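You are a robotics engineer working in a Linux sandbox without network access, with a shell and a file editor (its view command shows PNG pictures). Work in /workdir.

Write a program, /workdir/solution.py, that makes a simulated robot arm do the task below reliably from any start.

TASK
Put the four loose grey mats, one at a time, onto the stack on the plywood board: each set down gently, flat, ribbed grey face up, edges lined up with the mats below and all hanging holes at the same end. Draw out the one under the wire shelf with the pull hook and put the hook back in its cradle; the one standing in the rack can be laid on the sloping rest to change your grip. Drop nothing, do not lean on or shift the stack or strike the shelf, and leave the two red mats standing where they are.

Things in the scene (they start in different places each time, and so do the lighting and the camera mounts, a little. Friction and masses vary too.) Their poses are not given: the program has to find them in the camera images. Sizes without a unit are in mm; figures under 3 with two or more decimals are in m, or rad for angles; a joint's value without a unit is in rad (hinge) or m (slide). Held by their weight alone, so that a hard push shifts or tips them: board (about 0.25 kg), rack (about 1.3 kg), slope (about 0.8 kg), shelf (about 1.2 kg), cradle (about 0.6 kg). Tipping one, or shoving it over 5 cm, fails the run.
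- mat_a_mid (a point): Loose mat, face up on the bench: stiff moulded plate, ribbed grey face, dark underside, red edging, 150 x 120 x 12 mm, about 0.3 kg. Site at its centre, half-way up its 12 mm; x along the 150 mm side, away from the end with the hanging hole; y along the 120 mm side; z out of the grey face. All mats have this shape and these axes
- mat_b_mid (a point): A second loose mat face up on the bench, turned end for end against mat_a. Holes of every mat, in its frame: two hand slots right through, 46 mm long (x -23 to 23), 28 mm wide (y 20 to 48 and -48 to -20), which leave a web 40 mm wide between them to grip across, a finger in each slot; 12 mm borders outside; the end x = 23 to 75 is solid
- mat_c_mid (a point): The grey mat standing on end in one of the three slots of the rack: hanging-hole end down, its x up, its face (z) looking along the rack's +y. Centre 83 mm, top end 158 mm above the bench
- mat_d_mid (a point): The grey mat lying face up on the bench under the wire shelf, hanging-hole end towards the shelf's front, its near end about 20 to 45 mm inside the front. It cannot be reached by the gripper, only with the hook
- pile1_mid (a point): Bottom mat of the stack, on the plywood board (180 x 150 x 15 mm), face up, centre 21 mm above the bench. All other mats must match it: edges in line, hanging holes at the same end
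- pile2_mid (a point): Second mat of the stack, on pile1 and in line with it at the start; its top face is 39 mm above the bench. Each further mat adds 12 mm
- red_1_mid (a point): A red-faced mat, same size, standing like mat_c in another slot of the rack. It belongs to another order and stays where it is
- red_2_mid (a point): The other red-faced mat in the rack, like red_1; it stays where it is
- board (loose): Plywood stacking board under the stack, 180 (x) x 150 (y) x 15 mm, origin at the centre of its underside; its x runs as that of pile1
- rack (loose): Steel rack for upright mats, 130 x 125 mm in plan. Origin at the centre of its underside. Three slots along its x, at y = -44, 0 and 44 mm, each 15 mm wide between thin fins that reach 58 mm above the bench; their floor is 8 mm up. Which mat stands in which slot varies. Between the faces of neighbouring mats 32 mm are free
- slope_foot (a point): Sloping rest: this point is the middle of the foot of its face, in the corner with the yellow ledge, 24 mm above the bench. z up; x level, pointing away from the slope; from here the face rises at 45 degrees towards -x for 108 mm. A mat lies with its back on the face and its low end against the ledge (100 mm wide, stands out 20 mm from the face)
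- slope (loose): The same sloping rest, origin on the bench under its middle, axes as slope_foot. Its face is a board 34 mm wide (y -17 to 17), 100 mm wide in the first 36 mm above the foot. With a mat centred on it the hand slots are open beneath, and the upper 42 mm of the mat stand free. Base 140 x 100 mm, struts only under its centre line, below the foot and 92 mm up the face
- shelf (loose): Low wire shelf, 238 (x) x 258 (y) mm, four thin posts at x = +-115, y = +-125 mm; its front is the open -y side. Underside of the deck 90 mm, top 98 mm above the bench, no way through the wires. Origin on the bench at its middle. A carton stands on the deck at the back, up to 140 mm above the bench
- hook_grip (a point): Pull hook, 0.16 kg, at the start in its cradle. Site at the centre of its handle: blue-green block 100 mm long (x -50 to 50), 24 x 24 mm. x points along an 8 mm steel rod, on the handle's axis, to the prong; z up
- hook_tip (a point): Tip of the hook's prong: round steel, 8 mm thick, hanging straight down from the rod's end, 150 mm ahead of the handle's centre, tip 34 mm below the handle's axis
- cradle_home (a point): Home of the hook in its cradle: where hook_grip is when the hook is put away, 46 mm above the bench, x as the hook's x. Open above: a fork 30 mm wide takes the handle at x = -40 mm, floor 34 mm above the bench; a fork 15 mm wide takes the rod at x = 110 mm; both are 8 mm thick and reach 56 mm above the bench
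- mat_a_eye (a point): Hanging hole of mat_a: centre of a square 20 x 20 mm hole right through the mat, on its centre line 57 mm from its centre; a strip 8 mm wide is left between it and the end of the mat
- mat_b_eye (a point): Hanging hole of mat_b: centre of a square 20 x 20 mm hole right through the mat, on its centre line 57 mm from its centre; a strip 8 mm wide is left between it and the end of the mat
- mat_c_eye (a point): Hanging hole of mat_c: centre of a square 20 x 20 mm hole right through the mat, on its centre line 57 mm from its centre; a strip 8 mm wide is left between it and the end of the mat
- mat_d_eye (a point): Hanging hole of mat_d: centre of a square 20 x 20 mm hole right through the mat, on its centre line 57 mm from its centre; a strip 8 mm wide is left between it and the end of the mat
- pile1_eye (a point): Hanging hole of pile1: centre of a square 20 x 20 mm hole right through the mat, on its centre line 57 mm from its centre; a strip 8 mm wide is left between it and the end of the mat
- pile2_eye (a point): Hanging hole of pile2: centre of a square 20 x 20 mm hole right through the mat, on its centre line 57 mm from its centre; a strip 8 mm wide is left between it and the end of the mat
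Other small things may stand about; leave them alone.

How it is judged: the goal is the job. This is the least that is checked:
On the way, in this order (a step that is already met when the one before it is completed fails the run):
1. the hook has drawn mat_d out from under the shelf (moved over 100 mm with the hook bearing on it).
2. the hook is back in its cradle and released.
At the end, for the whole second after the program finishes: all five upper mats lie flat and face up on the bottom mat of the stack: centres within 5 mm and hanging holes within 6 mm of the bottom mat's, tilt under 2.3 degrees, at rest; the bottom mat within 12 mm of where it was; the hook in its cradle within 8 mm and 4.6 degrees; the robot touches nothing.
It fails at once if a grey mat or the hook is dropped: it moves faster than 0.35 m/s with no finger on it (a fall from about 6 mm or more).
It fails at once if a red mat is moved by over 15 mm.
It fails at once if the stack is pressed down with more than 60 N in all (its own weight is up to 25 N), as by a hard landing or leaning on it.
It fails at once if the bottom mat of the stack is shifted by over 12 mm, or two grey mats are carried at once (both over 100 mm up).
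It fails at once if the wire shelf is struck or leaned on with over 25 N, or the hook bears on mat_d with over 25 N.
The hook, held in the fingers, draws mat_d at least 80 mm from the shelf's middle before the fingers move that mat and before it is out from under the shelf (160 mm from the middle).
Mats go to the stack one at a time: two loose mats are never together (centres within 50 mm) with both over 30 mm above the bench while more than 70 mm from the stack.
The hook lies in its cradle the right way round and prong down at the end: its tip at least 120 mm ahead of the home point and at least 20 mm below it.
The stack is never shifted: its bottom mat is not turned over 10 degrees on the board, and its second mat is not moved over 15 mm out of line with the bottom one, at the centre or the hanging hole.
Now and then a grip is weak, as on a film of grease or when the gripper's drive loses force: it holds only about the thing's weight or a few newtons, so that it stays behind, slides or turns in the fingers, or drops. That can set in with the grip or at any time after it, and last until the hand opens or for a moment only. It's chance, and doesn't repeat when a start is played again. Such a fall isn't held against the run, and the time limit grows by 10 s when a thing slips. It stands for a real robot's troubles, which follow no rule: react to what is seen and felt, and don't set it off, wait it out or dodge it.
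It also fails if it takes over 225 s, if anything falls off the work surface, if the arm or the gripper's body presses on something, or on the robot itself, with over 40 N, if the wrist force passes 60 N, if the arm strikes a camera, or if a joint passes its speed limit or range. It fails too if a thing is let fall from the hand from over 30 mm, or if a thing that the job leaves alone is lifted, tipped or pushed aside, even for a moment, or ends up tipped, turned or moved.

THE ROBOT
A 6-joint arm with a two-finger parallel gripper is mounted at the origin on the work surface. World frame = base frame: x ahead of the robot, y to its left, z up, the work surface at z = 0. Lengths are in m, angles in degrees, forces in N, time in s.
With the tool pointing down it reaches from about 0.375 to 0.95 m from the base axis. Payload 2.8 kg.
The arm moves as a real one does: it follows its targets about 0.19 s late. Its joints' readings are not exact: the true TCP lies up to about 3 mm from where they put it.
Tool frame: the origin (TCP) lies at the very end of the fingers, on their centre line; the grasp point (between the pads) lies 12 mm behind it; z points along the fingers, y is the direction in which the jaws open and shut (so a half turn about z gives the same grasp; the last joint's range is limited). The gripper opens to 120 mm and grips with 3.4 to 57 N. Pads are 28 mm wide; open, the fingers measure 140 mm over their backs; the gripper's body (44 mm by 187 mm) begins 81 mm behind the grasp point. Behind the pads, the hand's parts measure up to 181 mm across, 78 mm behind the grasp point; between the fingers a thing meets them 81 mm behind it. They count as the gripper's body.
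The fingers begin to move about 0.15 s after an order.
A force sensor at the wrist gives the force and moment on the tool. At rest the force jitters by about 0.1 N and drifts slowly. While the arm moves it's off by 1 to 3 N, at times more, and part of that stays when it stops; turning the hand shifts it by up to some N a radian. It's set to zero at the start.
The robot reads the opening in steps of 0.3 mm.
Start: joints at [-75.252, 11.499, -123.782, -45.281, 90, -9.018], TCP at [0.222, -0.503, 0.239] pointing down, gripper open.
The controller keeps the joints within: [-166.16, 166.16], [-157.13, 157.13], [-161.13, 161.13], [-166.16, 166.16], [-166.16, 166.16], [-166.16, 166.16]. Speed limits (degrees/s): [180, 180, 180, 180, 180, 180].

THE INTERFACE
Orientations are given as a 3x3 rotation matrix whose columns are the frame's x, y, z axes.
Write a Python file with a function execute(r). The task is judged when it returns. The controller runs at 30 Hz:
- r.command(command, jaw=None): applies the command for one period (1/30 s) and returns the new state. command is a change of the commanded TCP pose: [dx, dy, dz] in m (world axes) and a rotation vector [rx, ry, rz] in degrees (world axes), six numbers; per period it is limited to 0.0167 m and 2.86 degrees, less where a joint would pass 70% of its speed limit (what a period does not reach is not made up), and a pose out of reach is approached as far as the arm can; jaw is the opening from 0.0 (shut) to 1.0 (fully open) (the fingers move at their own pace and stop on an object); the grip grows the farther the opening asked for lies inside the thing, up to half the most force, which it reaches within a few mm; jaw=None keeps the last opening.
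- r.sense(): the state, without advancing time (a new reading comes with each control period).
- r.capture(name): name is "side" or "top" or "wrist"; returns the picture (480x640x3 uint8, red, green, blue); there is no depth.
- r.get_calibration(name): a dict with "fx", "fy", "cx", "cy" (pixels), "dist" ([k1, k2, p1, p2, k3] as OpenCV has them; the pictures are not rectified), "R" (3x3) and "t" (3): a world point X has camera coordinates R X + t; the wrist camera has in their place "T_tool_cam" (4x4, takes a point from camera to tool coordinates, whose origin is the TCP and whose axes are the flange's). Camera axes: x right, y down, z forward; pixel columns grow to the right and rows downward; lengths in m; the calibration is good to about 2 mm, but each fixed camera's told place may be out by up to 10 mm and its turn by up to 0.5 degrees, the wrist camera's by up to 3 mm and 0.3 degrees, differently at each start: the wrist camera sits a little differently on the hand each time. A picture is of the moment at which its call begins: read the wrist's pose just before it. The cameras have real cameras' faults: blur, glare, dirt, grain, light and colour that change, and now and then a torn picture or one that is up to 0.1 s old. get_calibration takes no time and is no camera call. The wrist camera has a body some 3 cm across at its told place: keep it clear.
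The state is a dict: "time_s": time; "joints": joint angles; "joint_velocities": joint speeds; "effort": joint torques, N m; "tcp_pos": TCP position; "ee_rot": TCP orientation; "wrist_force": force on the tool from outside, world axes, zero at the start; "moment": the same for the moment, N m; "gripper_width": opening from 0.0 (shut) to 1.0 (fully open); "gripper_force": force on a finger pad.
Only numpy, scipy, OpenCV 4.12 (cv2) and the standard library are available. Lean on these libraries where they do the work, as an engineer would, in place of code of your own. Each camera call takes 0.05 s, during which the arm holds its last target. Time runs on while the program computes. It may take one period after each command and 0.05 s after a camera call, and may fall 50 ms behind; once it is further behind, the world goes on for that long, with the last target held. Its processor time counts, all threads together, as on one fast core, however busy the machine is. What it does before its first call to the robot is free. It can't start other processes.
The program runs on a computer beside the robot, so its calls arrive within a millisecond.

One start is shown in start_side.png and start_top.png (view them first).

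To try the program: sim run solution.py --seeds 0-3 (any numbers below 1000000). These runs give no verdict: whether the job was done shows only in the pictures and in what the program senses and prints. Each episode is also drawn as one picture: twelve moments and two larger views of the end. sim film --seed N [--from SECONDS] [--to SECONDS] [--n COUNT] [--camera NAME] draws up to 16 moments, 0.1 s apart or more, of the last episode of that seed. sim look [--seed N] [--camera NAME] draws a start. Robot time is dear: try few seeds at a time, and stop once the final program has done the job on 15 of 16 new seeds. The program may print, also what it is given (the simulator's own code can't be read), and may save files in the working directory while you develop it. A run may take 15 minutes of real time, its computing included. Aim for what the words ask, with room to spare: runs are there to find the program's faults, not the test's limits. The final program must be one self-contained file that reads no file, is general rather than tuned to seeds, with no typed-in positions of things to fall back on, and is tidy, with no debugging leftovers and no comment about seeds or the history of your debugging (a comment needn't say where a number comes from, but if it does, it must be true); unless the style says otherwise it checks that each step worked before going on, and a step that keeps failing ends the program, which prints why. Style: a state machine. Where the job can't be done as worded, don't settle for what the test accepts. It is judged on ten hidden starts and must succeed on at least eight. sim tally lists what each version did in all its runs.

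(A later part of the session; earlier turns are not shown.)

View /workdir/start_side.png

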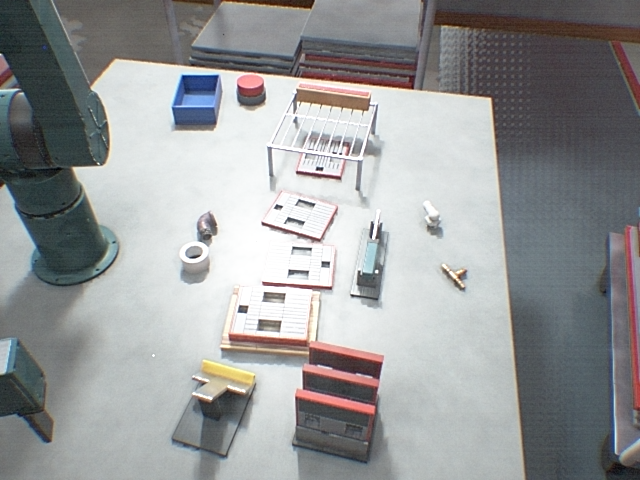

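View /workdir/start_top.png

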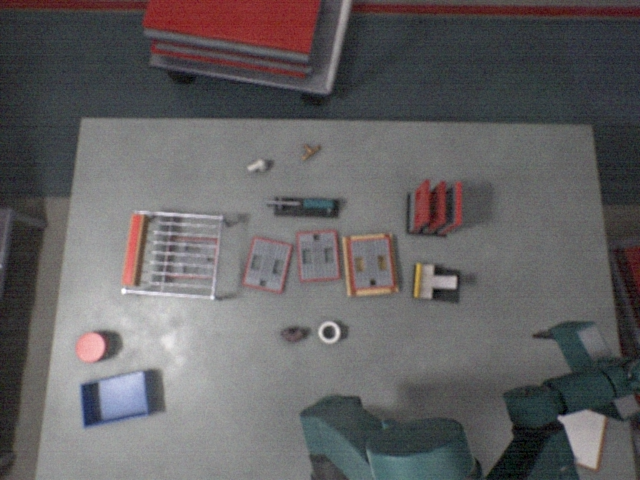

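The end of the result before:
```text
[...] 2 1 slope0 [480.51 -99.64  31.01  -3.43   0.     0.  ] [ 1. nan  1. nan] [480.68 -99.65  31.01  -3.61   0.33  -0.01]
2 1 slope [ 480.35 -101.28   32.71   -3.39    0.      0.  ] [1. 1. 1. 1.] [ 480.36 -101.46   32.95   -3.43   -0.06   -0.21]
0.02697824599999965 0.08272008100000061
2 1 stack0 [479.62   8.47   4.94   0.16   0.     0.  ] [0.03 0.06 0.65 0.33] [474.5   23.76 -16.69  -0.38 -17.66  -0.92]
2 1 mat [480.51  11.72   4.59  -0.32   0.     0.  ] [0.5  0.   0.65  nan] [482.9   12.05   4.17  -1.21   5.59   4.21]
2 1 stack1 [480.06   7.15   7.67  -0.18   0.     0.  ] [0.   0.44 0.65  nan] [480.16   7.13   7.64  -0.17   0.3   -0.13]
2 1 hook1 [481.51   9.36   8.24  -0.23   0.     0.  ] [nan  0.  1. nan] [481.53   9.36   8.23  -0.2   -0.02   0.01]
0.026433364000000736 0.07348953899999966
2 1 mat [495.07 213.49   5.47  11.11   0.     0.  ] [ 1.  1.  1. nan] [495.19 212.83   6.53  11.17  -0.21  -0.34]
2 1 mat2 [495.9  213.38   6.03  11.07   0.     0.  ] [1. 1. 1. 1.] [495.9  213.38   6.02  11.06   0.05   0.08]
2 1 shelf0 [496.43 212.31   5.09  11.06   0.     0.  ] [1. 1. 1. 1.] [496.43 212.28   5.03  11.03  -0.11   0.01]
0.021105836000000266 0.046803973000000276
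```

View /workdir/dev/a.png

View /workdir/dev/b.png

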